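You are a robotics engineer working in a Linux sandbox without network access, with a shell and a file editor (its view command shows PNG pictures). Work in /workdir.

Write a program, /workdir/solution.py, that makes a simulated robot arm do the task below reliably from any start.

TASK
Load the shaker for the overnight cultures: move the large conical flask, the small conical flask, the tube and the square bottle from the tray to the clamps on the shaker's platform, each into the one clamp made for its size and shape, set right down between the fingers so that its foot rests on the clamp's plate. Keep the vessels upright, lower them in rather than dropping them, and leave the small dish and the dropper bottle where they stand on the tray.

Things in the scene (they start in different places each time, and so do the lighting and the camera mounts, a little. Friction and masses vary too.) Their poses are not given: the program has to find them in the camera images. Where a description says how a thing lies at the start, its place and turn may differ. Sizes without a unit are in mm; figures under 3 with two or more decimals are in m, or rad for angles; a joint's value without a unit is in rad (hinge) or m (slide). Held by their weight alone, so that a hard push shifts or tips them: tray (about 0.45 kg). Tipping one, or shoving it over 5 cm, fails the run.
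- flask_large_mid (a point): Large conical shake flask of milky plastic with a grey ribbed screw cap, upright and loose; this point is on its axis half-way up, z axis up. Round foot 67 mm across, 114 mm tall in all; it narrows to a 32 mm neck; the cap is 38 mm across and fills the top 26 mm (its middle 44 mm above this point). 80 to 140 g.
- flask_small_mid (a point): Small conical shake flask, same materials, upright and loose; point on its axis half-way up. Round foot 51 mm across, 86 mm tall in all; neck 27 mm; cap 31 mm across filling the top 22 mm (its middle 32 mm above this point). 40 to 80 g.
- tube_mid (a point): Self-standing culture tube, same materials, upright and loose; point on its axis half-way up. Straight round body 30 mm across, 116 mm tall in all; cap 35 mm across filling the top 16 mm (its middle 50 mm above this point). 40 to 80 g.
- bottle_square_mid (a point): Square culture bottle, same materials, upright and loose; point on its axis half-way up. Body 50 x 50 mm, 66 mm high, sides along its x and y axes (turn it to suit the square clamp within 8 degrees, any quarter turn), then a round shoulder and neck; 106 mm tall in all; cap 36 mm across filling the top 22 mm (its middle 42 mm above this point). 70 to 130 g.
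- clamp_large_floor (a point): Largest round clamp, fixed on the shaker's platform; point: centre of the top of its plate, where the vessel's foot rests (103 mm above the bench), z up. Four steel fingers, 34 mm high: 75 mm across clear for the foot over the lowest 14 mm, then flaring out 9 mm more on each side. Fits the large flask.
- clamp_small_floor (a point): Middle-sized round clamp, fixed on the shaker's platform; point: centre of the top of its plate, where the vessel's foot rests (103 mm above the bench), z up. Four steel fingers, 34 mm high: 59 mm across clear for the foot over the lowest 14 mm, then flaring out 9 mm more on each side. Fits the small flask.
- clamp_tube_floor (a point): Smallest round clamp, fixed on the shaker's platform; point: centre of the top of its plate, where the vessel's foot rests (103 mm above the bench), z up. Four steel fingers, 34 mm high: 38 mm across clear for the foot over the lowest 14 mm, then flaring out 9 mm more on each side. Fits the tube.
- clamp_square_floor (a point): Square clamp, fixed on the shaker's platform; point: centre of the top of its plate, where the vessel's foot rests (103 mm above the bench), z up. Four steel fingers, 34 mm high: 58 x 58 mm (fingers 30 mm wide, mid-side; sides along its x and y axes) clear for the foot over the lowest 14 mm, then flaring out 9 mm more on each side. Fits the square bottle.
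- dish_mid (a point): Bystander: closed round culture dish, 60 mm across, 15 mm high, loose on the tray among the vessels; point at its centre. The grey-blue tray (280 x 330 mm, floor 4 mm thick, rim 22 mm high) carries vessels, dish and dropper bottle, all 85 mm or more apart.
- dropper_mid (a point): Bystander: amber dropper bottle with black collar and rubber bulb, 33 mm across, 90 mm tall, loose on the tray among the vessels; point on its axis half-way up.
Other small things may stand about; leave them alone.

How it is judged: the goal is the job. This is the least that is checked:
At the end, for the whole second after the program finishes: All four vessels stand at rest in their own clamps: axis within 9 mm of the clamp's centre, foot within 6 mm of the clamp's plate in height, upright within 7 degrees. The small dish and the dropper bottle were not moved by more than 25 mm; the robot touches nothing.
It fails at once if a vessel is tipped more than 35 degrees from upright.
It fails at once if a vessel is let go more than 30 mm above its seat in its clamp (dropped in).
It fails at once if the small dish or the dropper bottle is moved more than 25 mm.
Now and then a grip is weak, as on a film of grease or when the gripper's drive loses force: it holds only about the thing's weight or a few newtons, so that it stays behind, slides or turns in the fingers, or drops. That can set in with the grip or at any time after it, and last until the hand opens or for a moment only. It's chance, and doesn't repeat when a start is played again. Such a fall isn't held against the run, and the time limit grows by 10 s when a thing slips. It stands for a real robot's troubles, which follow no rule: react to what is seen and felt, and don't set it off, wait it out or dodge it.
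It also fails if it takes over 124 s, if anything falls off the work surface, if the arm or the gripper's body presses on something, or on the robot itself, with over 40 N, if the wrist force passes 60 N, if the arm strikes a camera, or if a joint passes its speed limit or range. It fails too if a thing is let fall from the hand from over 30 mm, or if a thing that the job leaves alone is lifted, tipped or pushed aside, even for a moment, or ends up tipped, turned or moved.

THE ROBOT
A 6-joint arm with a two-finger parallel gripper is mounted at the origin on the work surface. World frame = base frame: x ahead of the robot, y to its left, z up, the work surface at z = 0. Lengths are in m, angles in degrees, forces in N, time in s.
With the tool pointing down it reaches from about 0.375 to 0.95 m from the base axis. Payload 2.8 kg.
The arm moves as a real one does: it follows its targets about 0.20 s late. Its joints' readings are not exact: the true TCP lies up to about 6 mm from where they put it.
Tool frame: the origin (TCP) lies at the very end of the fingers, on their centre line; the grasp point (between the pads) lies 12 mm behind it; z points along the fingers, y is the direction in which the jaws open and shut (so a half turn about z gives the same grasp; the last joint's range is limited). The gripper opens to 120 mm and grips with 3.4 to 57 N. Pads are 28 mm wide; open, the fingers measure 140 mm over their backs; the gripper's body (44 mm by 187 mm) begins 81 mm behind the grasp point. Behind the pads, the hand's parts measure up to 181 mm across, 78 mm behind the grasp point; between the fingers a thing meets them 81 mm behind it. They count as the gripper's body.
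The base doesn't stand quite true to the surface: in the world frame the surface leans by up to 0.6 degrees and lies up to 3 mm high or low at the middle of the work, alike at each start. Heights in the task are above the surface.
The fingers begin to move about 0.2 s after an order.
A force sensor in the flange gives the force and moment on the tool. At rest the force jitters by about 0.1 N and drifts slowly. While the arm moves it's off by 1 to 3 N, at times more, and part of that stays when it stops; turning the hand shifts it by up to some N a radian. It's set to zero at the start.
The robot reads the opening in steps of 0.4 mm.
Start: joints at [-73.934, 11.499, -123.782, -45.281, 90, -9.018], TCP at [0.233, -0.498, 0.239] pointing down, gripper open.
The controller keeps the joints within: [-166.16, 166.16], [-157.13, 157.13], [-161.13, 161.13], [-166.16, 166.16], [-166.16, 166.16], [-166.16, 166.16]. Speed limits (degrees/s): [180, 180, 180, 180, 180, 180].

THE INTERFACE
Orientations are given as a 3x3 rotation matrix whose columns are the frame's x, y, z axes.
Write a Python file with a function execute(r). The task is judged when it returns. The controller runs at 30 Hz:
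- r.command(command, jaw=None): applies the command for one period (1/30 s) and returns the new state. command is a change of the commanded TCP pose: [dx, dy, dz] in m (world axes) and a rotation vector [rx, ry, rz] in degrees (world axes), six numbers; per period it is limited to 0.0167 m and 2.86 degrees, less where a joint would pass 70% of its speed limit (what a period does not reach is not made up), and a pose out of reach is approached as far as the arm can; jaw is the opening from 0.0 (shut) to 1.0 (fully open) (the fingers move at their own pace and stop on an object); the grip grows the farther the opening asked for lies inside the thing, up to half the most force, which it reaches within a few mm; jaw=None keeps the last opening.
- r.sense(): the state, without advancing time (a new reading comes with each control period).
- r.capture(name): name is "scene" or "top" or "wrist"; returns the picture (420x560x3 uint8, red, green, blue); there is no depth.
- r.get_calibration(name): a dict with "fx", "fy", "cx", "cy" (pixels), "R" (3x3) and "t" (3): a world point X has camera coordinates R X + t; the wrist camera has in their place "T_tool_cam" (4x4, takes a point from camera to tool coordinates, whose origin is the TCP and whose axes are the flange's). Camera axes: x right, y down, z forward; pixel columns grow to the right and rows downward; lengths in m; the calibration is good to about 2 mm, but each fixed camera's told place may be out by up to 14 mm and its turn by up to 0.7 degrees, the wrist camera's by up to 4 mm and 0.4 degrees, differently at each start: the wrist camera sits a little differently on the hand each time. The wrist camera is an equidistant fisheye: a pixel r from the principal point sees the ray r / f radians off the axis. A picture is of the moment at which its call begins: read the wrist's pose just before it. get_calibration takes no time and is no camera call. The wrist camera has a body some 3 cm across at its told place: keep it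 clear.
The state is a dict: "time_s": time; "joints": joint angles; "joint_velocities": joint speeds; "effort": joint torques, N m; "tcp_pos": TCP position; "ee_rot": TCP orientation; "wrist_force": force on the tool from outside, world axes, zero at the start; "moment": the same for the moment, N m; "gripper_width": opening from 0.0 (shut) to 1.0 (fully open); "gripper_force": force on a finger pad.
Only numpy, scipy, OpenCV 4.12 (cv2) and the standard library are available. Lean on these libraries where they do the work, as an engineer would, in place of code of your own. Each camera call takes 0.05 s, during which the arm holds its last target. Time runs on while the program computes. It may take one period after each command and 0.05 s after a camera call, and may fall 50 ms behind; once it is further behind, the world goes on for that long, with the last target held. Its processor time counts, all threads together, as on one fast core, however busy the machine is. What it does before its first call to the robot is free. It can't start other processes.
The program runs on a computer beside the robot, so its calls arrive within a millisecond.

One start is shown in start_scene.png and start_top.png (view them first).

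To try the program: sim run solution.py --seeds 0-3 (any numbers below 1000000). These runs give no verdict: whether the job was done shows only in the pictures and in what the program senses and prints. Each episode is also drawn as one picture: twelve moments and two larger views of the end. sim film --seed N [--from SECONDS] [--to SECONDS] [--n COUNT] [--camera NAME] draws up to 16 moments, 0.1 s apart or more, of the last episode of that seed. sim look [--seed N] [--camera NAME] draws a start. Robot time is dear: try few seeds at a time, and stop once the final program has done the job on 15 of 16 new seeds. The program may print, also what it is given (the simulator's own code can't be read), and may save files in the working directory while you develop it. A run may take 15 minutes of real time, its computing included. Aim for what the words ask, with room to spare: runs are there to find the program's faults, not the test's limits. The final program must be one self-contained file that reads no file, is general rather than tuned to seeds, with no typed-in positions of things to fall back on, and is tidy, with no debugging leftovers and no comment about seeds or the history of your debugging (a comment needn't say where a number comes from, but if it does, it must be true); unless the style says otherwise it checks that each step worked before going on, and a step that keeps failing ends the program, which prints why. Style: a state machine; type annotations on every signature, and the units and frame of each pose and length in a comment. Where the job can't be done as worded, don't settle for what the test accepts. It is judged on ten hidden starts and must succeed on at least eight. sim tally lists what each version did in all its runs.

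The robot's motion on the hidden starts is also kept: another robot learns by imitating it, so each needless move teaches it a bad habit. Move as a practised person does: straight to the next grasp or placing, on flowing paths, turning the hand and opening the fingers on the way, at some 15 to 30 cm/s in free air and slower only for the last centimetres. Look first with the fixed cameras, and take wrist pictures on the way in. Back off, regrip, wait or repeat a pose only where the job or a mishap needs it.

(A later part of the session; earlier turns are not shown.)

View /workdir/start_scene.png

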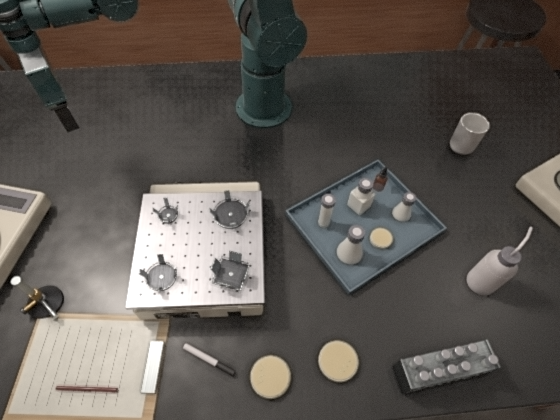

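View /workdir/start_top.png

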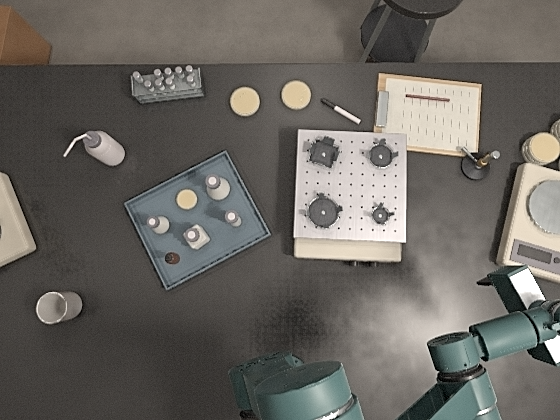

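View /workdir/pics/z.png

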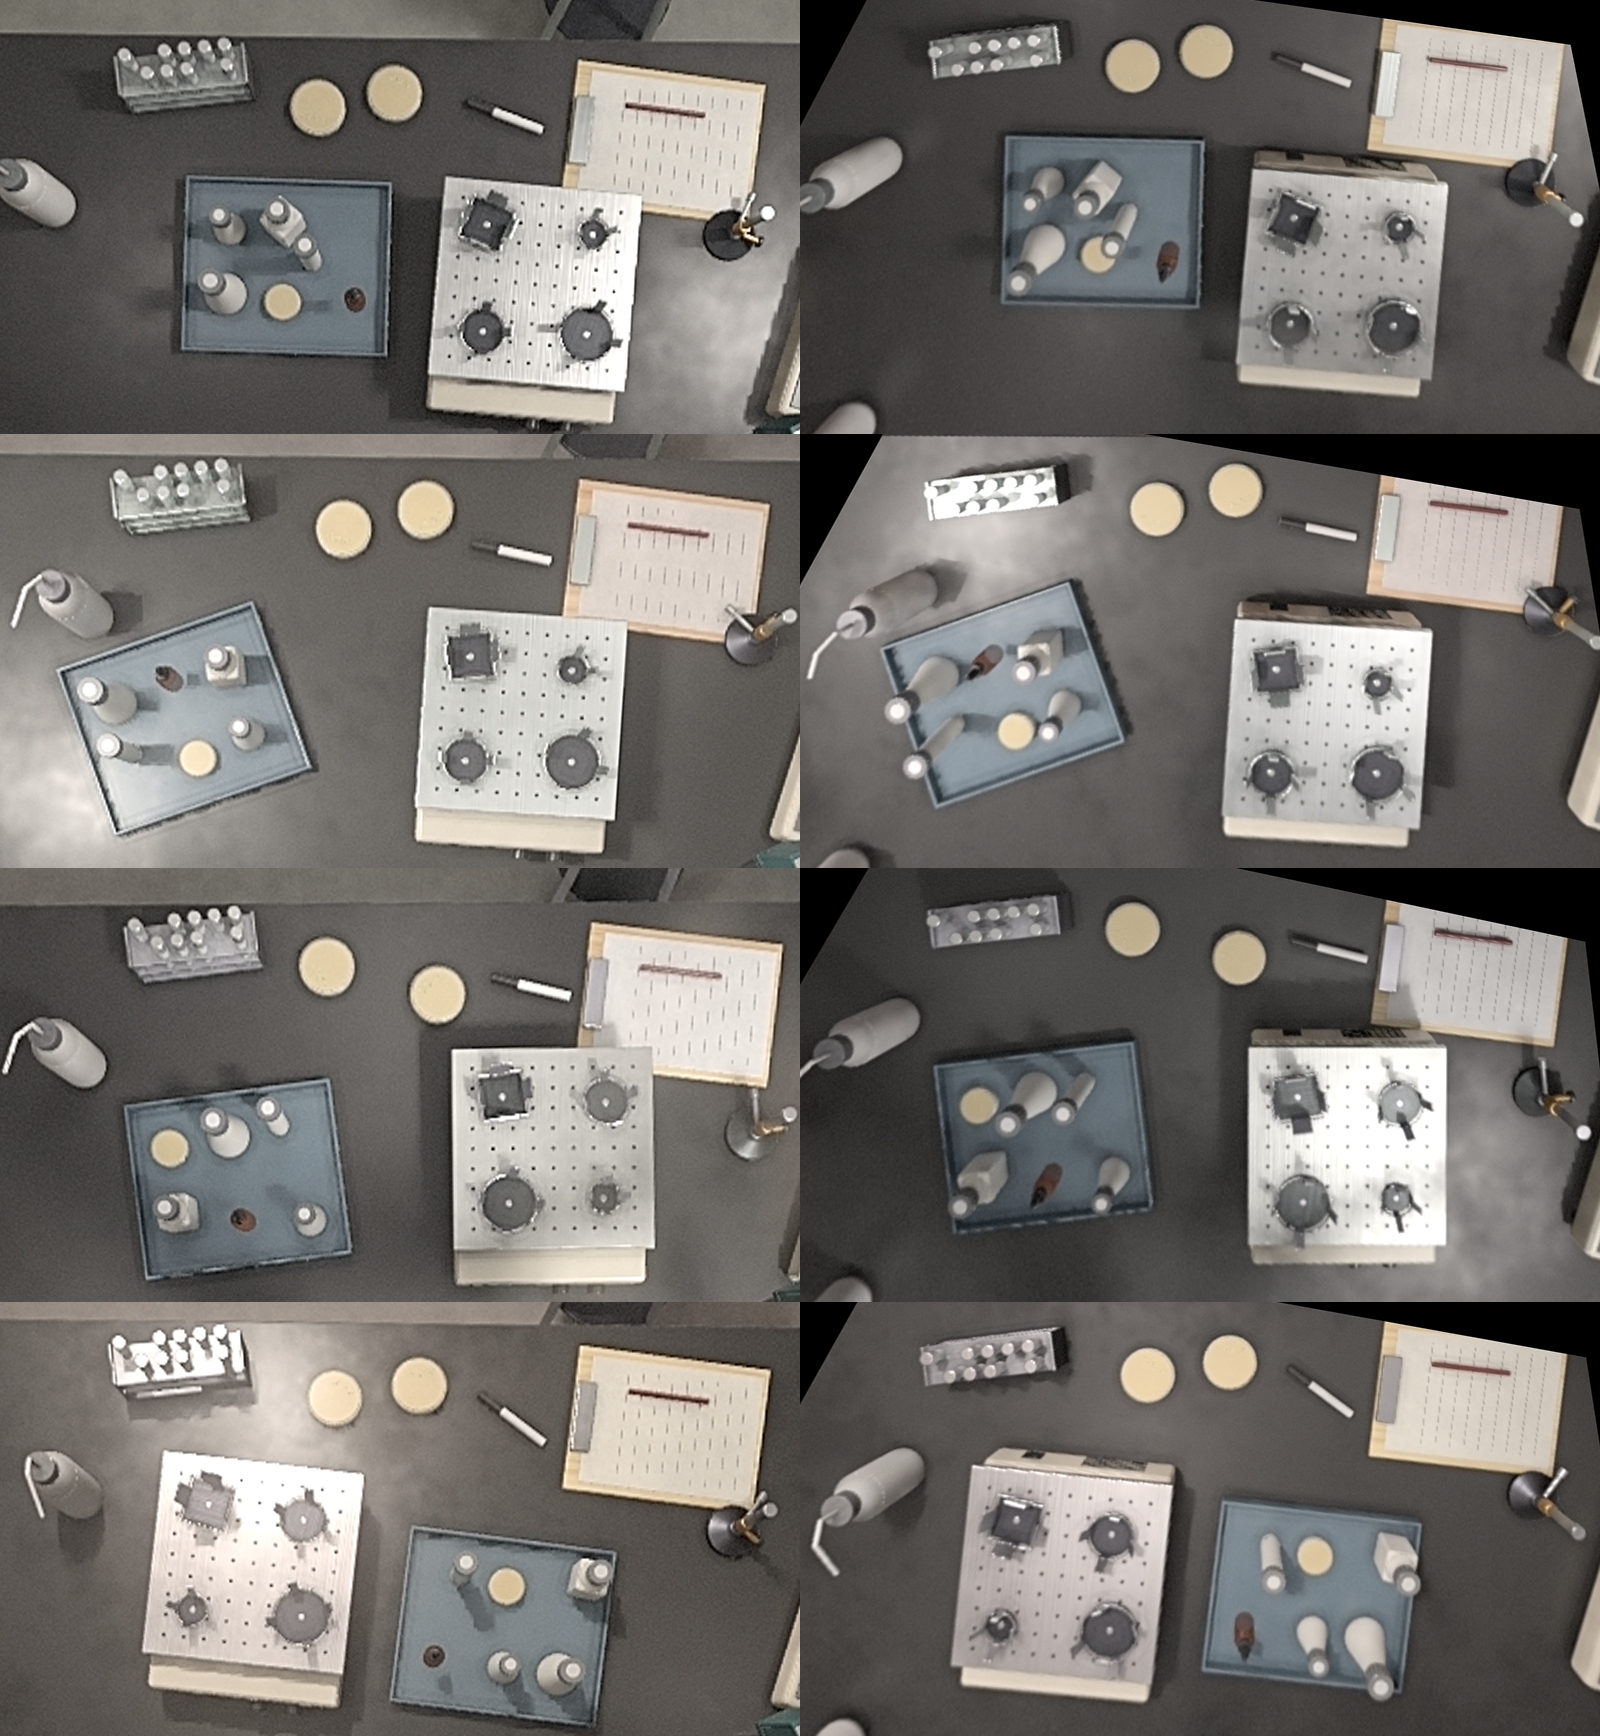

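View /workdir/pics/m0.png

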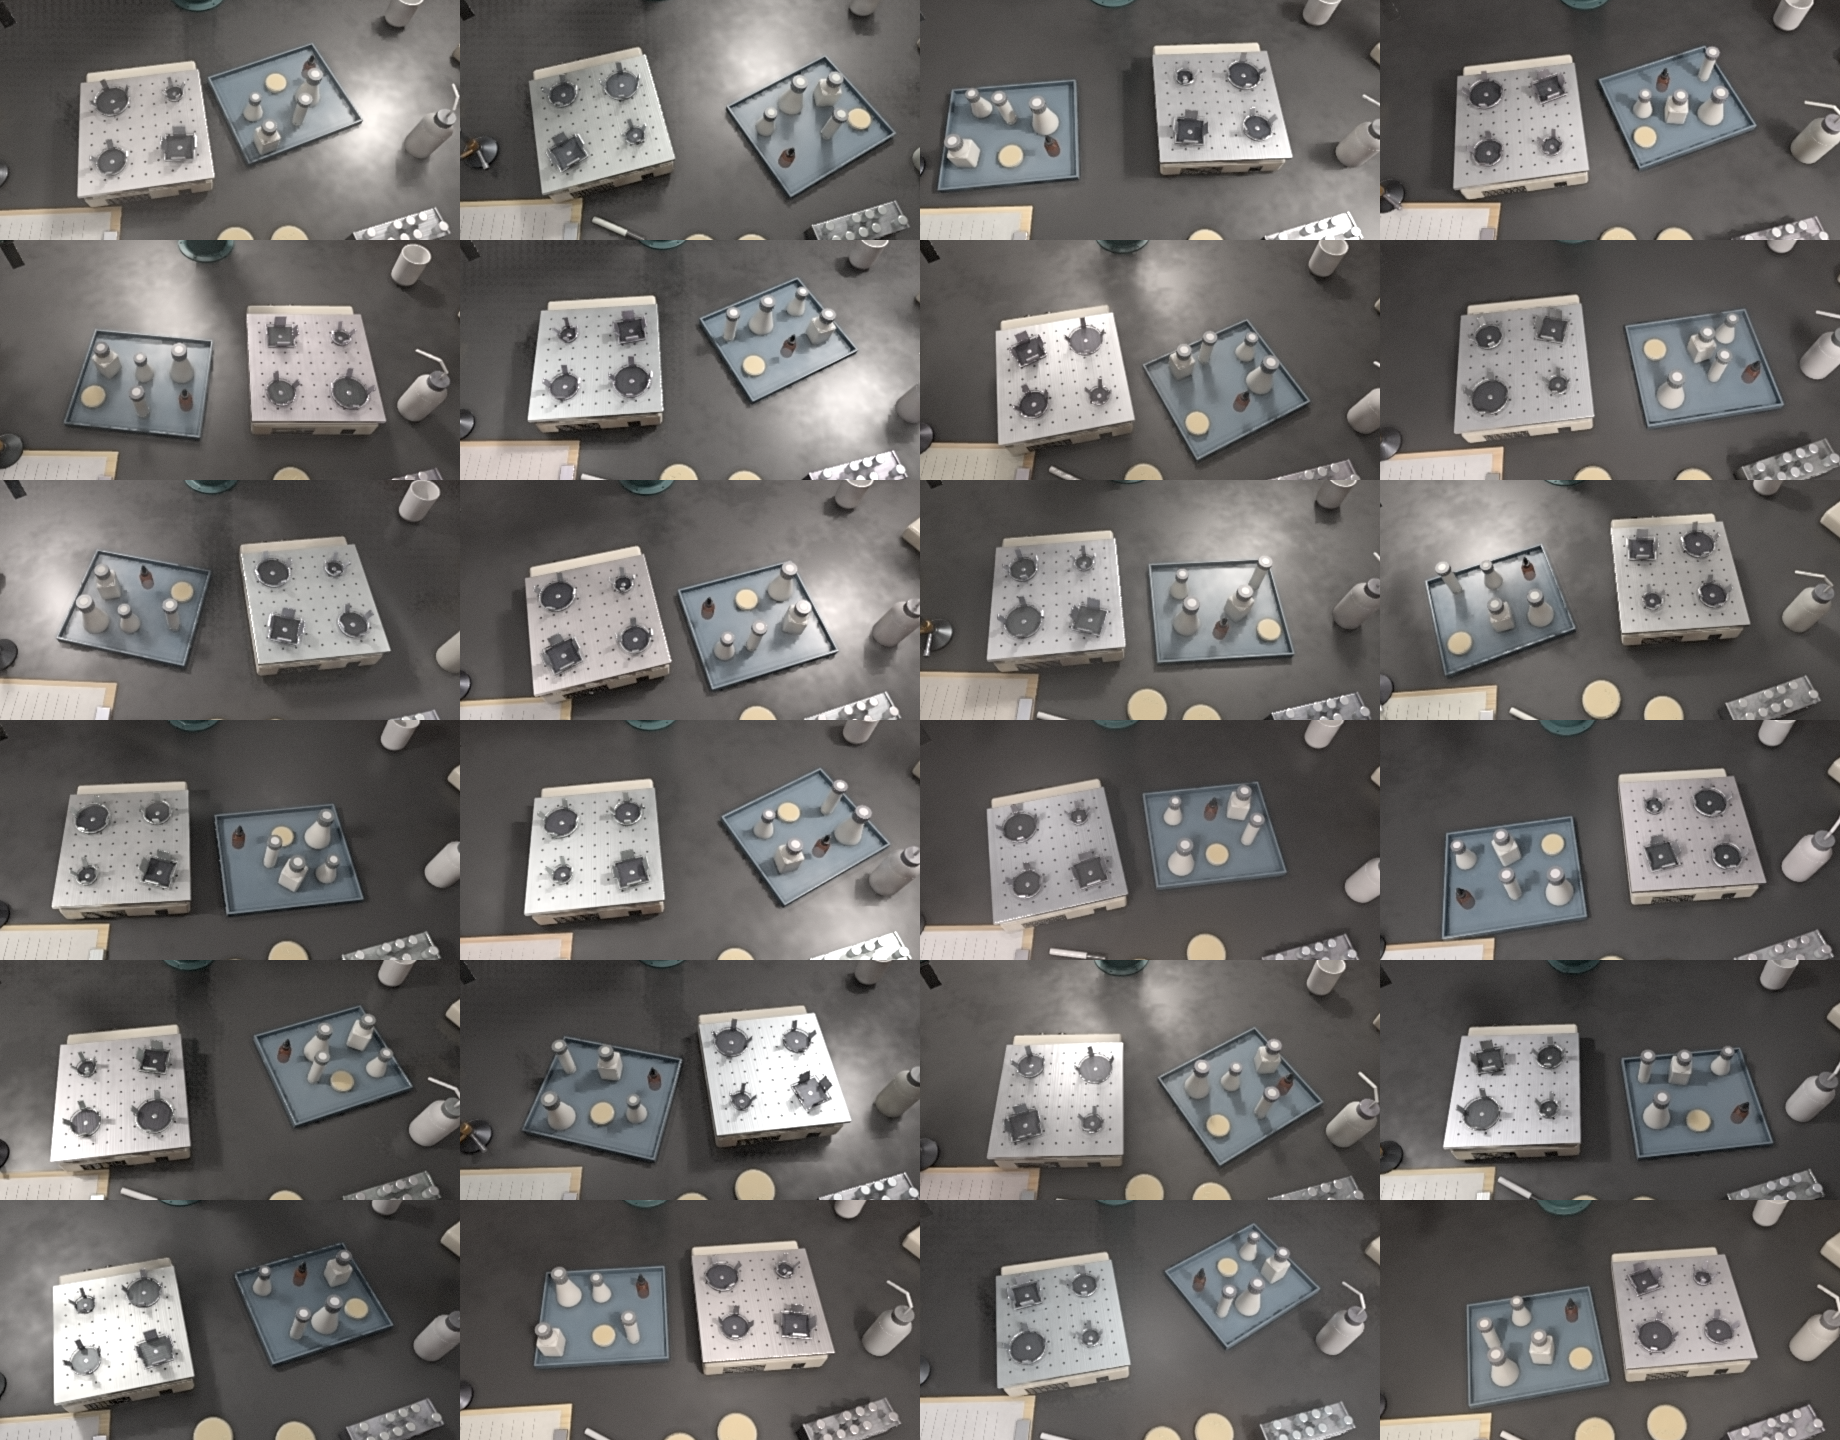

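```bash
cd /workdir; cat > probe1.py <<'E'
import numpy as np, pickle
from scipy.spatial.transform import Rotation as Ro
def execute(r):
    log=[];pics=[]
    c=r.get_calibration('top')
    def bp(u,v,z):
        o=-c['R'].T@c['t']; d=c['R'].T@np.array([(u-c['cx'])/c['fx'],(v-c['cy'])/c['fy'],1]); return o+d*(z-o[2])/d[2]
    s=r.sense(); P=[s['tcp_pos'].copy(),Ro.from_matrix(s['ee_rot'])]
    def step(p,R,jaw=None):
        s=r.command(np.r_[p-P[0],(R*P[1].inv()).as_rotvec(degrees=True)],jaw); P[0]=p;P[1]=R; log.append((p,R.as_matrix(),s))
    def snap():
        s=r.sense(); pics.append((s,r.capture('wrist')))
    def hold(n,jaw=None):
        for i in range(n): step(P[0],P[1],jaw)
    def move(p,yaw,T,jaw=None,ev=0):
        y=np.radians(yaw);R=Ro.from_matrix([[np.cos(y),np.sin(y),0],[np.sin(y),-np.cos(y),0],[0,0,-1]])
        p0,R0=P; rv=(R*R0.inv()).as_rotvec(); n=int(T*30)
        for i in range(1,n+1):
            u=i/n;u=u*u*(3-2*u); step(p0+(np.array(p)-p0)*u,Ro.from_rotvec(rv*u)*R0,jaw)
            if ev and i%ev==0: snap()
    hold(20); s=r.sense(); print(s); P[:]=[s['tcp_pos'].copy(),Ro.from_matrix(s['ee_rot'])]
    cl=bp(322.5,172,.103); b=bp(243,178,.11); print(cl,b)
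    move([cl[0]-.05,cl[1]-.06,.29],0,2.2,.55,10); hold(15); snap()
    move([cl[0],cl[1],.25],0,.8,.55,8); hold(15); snap()
    move([b[0],b[1],.22],0,1.2,.55,8); hold(15); snap()
    move([b[0],b[1],.14],0,.7,.55,8); hold(15); snap()
    hold(30,.3);snap()
    pickle.dump((log,pics,r.get_calibration('wrist')),open('data/p1.pkl','wb'))
E
sim run probe1.py --seeds 0; cat > t2.py <<'E'
import pickle,cv2,numpy as np
from scipy.spatial.transform import Rotation as Ro
np.set_printoptions(precision=2,suppress=True,linewidth=200)
log,pics,c=pickle.load(open('data/p1.pkl','rb'))
for p,R,s in log[::4]: print(round(s['time_s'],3),p*1e3,(s['tcp_pos']-p)*1e3,Ro.from_matrix(s['ee_rot']@R.T).as_rotvec(degrees=True),s['wrist_force'],round(s['gripper_width']*120,1))
print(len(pics),[round(s['time_s'],3) for s,_ in pics])
im=[p for _,p in pics]
cv2.imwrite('pics/z.png',np.vstack([np.hstack([im[k] for k in r]) for r in ((3,6,10),(12,13,15),(16,18,19))])[...,::-1])
E
python3 t2.py
```

View /workdir/pics/z.png

```text
seed 0: ran (10.87 s)
  peaks (forces smoothed over 0.04 s; joint_speed as a share of its limit): {'wrist_N': 1.65, 'joint_speed': 0.18}
  printed:
    {'time_s': 0.6667, 'joints': array([ -73.93491805,   11.78030178, -124.16583395,  -45.01221499,
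             89.99899157,   -9.0187492 ]), 'joint_velocities': array([-0.01374911,  0.08487372,  0.20888535, -0.14700391, -0.05401693,
           -0.09164355]), 'effort': array([-5.17157358e-02, -2.29412187e+01,  1.53888680e+01, -3.81055448e+00,
           -1.80468744e-03,  5.65412961e-04]), 'tcp_pos': array([ 0.23179826, -0.49333559,  0.23187089]), 'ee_rot': array([[ 0.42390754, -0.90569416, -0.00452739],
           [-0.90556235, -0.42392412,  0.01565788],
           [-0.01610052, -0.00253765, -0.99986716]]), 'wrist_force': array([-0.12736942,  0.00251493,  0.11470178]), 'moment': array([-0.01568445, -0.00263253,  0.00524096]), 'gripper_force': 0.0, 'gripper_width': 0.9997834776815455}
    [ 0.60592932 -0.11977492  0.103     ] [0.58668304 0.09656285 0.11      ]
seed 0 drawn, picture: /workdir/pics/film_25_0.png
1 run
0.033 [ 231.78 -493.26  231.79] [-0.08  0.25 -0.33] [ 0.05  0.01 -0.  ] [ 0.48  0.19 -0.78] 120.0
0.167 [ 231.78 -493.26  231.79] [-0.01  0.04 -0.05] [ 0.01  0.   -0.  ] [-0.52  0.17  0.46] 120.0
0.3 [ 231.78 -493.26  231.79] [ 0.1  -0.23  0.32] [-0.05 -0.01  0.  ] [-0.9  -0.79  0.46] 120.0
0.433 [ 231.78 -493.26  231.79] [ 0.13 -0.36  0.48] [-0.07 -0.02 -0.  ] [-0.25 -0.8   0.59] 120.0
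0.567 [ 231.78 -493.26  231.79] [ 0.12 -0.31  0.4 ] [-0.06 -0.02  0.  ] [-0.23 -0.53 -0.23] 120.0
0.7 [ 232.02 -493.12  231.91] [-0.17 -0.33  0.12] [-0.02 -0.01 -0.04] [-0.44 -0.18  0.13] 120.0
0.833 [ 237.1  -488.21  232.82] [-5.26 -5.19 -0.85] [-0.    0.01 -1.06] [-0.09  0.33  0.43] 120.0
0.967 [ 248.24 -477.43  234.82] [-13.71 -14.63  -1.6 ] [-0.09  0.01 -2.75] [-1.27 -0.29 -1.42] 102.4
1.15 [ 264.57 -461.63  237.75] [-16.37 -22.1    2.86] [-0.75 -0.23 -3.55] [-0.35 -0.46 -0.12] 67.6
1.283 [ 285.23 -441.64  241.45] [-24.67 -30.93   2.18] [-0.92 -0.31 -5.23] [-2.29 -0.46  0.18] 66.2
1.467 [ 309.36 -418.3   245.78] [-22.36 -29.67   3.28] [-1.03 -0.45 -4.88] [-1.12  0.28 -0.15] 66.2
1.6 [ 336.09 -392.45  250.57] [-31.28 -38.28   1.79] [-1.   -0.49 -6.65] [-1.83  0.67 -0.5 ] 66.2
1.733 [ 364.54 -364.92  255.68] [-36.84 -43.81   0.72] [-0.93 -0.54 -7.77] [-1.12  0.23 -0.27] 66.2
1.917 [ 393.86 -336.56  260.94] [-31.82 -38.18   1.27] [-0.82 -0.68 -6.78] [-1.69 -0.25  0.6 ] 66.2
2.05 [ 423.19 -308.19  266.19] [-40.12 -41.52  -3.32] [-0.42 -0.42 -7.97] [-2.13 -0.78 -0.27] 66.2
2.233 [ 451.64 -280.66  271.3 ] [-30.8  -32.59  -1.13] [-0.4  -0.57 -6.08] [-3.44  0.56  0.03] 66.2
2.367 [ 478.37 -254.81  276.09] [-35.58 -37.03   0.34] [-0.49 -0.79 -6.99] [-4.93 -1.08 -1.16] 66.2
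2.5 [ 502.49 -231.47  280.42] [-35.54 -37.59   1.94] [-0.53 -0.98 -7.  ] [-4.56 -1.04 -0.4 ] 66.2
2.683 [ 523.16 -211.48  284.12] [-25.73 -27.9    3.85] [-0.47 -1.05 -5.02] [-4.88 -1.9  -0.72] 66.2
2.817 [ 539.49 -195.68  287.05] [-25.17 -26.82   3.62] [-0.39 -1.01 -4.8 ] [-4.5  -1.34  0.4 ] 66.2
3.0 [ 550.63 -184.9   289.05] [-13.52 -16.46   5.56] [-0.28 -1.05 -2.63] [-4.74 -2.87  0.12] 66.2
3.133 [ 555.71 -179.99  289.96] [ -8.34 -12.77   5.5 ] [-0.21 -0.96 -1.75] [-5.14 -2.49 -0.27] 66.2
3.267 [ 555.93 -179.77  290.  ] [-2.11 -7.55  6.14] [-0.18 -0.93 -0.61] [-4.84 -1.73  0.7 ] 66.2
3.4 [ 555.93 -179.77  290.  ] [ 0.28 -5.51  6.35] [-0.14 -0.92 -0.17] [-5.71 -2.17  0.2 ] 66.2
3.533 [ 555.93 -179.77  290.  ] [ 0.92 -5.1   6.49] [-0.14 -0.91 -0.06] [-5.78 -1.3   0.01] 66.2
3.667 [ 555.93 -179.77  290.  ] [ 1.16 -4.98  6.57] [-0.15 -0.92 -0.03] [-5.73 -1.93 -0.36] 66.2
3.85 [ 559.63 -175.33  287.04] [-2.32 -9.23  9.53] [-0.15 -0.91  0.  ] [-6.01 -2.36  0.09] 66.2
3.983 [ 568.89 -164.22  279.63] [ -9.92 -16.88  14.26] [-0.04 -0.69  0.1 ] [-5.78 -2.17  1.21] 66.2
4.167 [ 580.93 -149.77  270.  ] [-13.13 -20.72  16.44] [-0.03 -0.68  0.06] [-6.02 -2.98 -0.03] 66.2
4.3 [ 592.97 -135.33  260.37] [-14.99 -24.11  19.4 ] [-0.07 -0.84  0.03] [-4.77 -2.56 -0.12] 66.2
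4.483 [ 602.23 -124.22  252.96] [-10.83 -18.59  15.2 ] [-0.02 -0.8   0.05] [-5.79 -1.5   0.14] 66.2
4.617 [ 605.93 -119.77  250.  ] [ -5.88 -13.29  12.35] [-0.03 -0.91  0.04] [-5.73 -2.32  0.07] 66.2
4.8 [ 605.93 -119.77  250.  ] [ 0.06 -5.8   7.22] [-0.01 -0.9   0.04] [-5.36 -1.85 -0.44] 66.2
4.933 [ 605.93 -119.77  250.  ] [ 1.15 -5.13  7.03] [-0.1  -0.95 -0.  ] [-5.08 -1.59 -0.19] 66.2
5.067 [ 605.93 -119.77  250.  ] [ 1.34 -4.98  6.91] [-0.13 -0.95 -0.02] [-5.45 -2.25 -0.25] 66.2
5.25 [ 605.89 -119.28  249.93] [ 1.44 -5.37  6.83] [-0.14 -0.94 -0.01] [-5.85 -2.79  0.06] 66.2
5.383 [ 604.92 -108.41  248.42] [  2.61 -15.75   8.4 ] [-0.17 -0.96 -0.04] [-5.3  -2.14  0.5 ] 66.2
5.567 [602.92 -85.97 245.31] [  6.71 -26.46  11.24] [-0.25 -1.21 -0.05] [-5.04 -3.41  1.55] 66.2
5.7 [600.21 -55.52 241.09] [  5.17 -40.96   8.77] [-0.1  -0.66 -0.06] [-4.9  -3.42 -0.52] 66.2
5.883 [597.11 -20.61 236.25] [  5.63 -39.18  10.73] [-0.08 -0.89  0.02] [-4.77 -3.11  1.33] 66.2
6.017 [593.92  15.19 231.28] [  6.36 -50.04  12.39] [-0.18 -0.89 -0.01] [-5.38 -2.69  0.72] 66.2
6.2 [590.98  48.31 226.69] [  5.6  -39.39  12.1 ] [-0.13 -0.99  0.05] [-4.69 -1.59  0.3 ] 66.2
6.333 [588.58  75.21 222.96] [  5.95 -41.02  14.51] [-0.19 -1.21  0.04] [-5.1  -3.17  0.32] 66.2
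6.517 [587.06  92.31 220.59] [  4.74 -24.3   14.1 ] [-0.14 -1.39  0.1 ] [-5.73 -2.22 -0.51] 66.2
6.65 [586.68  96.56 220.  ] [  2.99 -14.42  10.49] [-0.15 -1.16  0.07] [-4.3  -2.15 -0.32] 66.2
6.783 [586.68  96.56 220.  ] [ 1.99 -7.51  8.14] [-0.14 -1.03  0.03] [-5.83 -2.2   0.14] 66.2
6.917 [586.68  96.56 220.  ] [ 1.72 -5.72  7.27] [-0.14 -0.98 -0.02] [-5.4  -1.82  0.53] 66.2
7.05 [586.68  96.56 220.  ] [ 1.57 -5.26  6.92] [-0.15 -0.95 -0.03] [-5.2  -2.42  0.24] 66.2
7.233 [586.68  96.56 217.96] [ 1.48 -4.99  8.79] [-0.14 -0.93 -0.02] [-4.96 -1.63  0.22] 66.2
7.367 [586.68  96.56 204.14] [ 2.06 -4.82 21.63] [-0.14 -1.07 -0.01] [-4.97 -1.84  0.94] 66.2
7.55 [586.68  96.56 182.85] [ 1.33 -4.85 26.97] [-0.15 -0.88 -0.01] [-4.49 -1.23  0.02] 66.2
7.683 [586.68  96.56 160.74] [ 2.16 -4.8  35.44] [-0.15 -1.02 -0.  ] [-5.57 -2.07  1.53] 66.2
7.867 [586.68  96.56 144.43] [ 0.92 -4.86 24.03] [-0.15 -0.73 -0.01] [-4.72 -1.6   0.02] 66.2
8.0 [586.68  96.56 140.  ] [ 1.44 -4.89 16.14] [-0.15 -0.84 -0.01] [-5.37 -1.8   0.75] 66.2
8.133 [586.68  96.56 140.  ] [ 0.99 -4.86  8.61] [-0.15 -0.79 -0.01] [-5.04 -2.09 -0.3 ] 66.2
8.267 [586.68  96.56 140.  ] [ 1.71 -4.81  7.6 ] [-0.14 -0.96 -0.  ] [-5.46 -1.92  0.7 ] 66.2
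8.4 [586.68  96.56 140.  ] [ 1.7  -4.81  7.27] [-0.14 -0.98 -0.  ] [-5.6  -2.36  0.91] 66.2
8.583 [586.68  96.56 140.  ] [ 1.56 -4.82  6.94] [-0.14 -0.95 -0.  ] [-5.2  -1.72  0.65] 66.2
8.717 [586.68  96.56 140.  ] [ 1.5  -4.8   6.81] [-0.14 -0.94 -0.  ] [-5.16 -2.17  0.82] 66.2
8.85 [586.68  96.56 140.  ] [ 1.43 -4.81  6.7 ] [-0.14 -0.93 -0.  ] [-5.1  -1.94  0.56] 42.2
8.983 [586.68  96.56 140.  ] [ 1.41 -4.8   6.67] [-0.14 -0.93 -0.  ] [-5.4  -2.16  0.89] 36.3
9.117 [586.68  96.56 140.  ] [ 1.42 -4.81  6.66] [-0.14 -0.93 -0.  ] [-5.32 -2.29  0.49] 35.9
9.25 [586.68  96.56 140.  ] [ 1.4  -4.82  6.64] [-0.15 -0.92 -0.  ] [-5.4  -2.08  0.86] 35.9
9.383 [586.68  96.56 140.  ] [ 1.42 -4.81  6.66] [-0.15 -0.93 -0.  ] [-5.06 -1.86  0.53] 35.9
9.517 [586.68  96.56 140.  ] [ 1.41 -4.8   6.65] [-0.15 -0.93 -0.  ] [-5.35 -2.31  0.64] 35.9
20 [1.0, 1.383, 1.767, 2.15, 2.533, 2.917, 3.667, 3.983, 4.3, 4.617, 5.167, 5.483, 5.8, 6.117, 6.433, 7.117, 7.433, 7.75, 8.467, 9.517]
```

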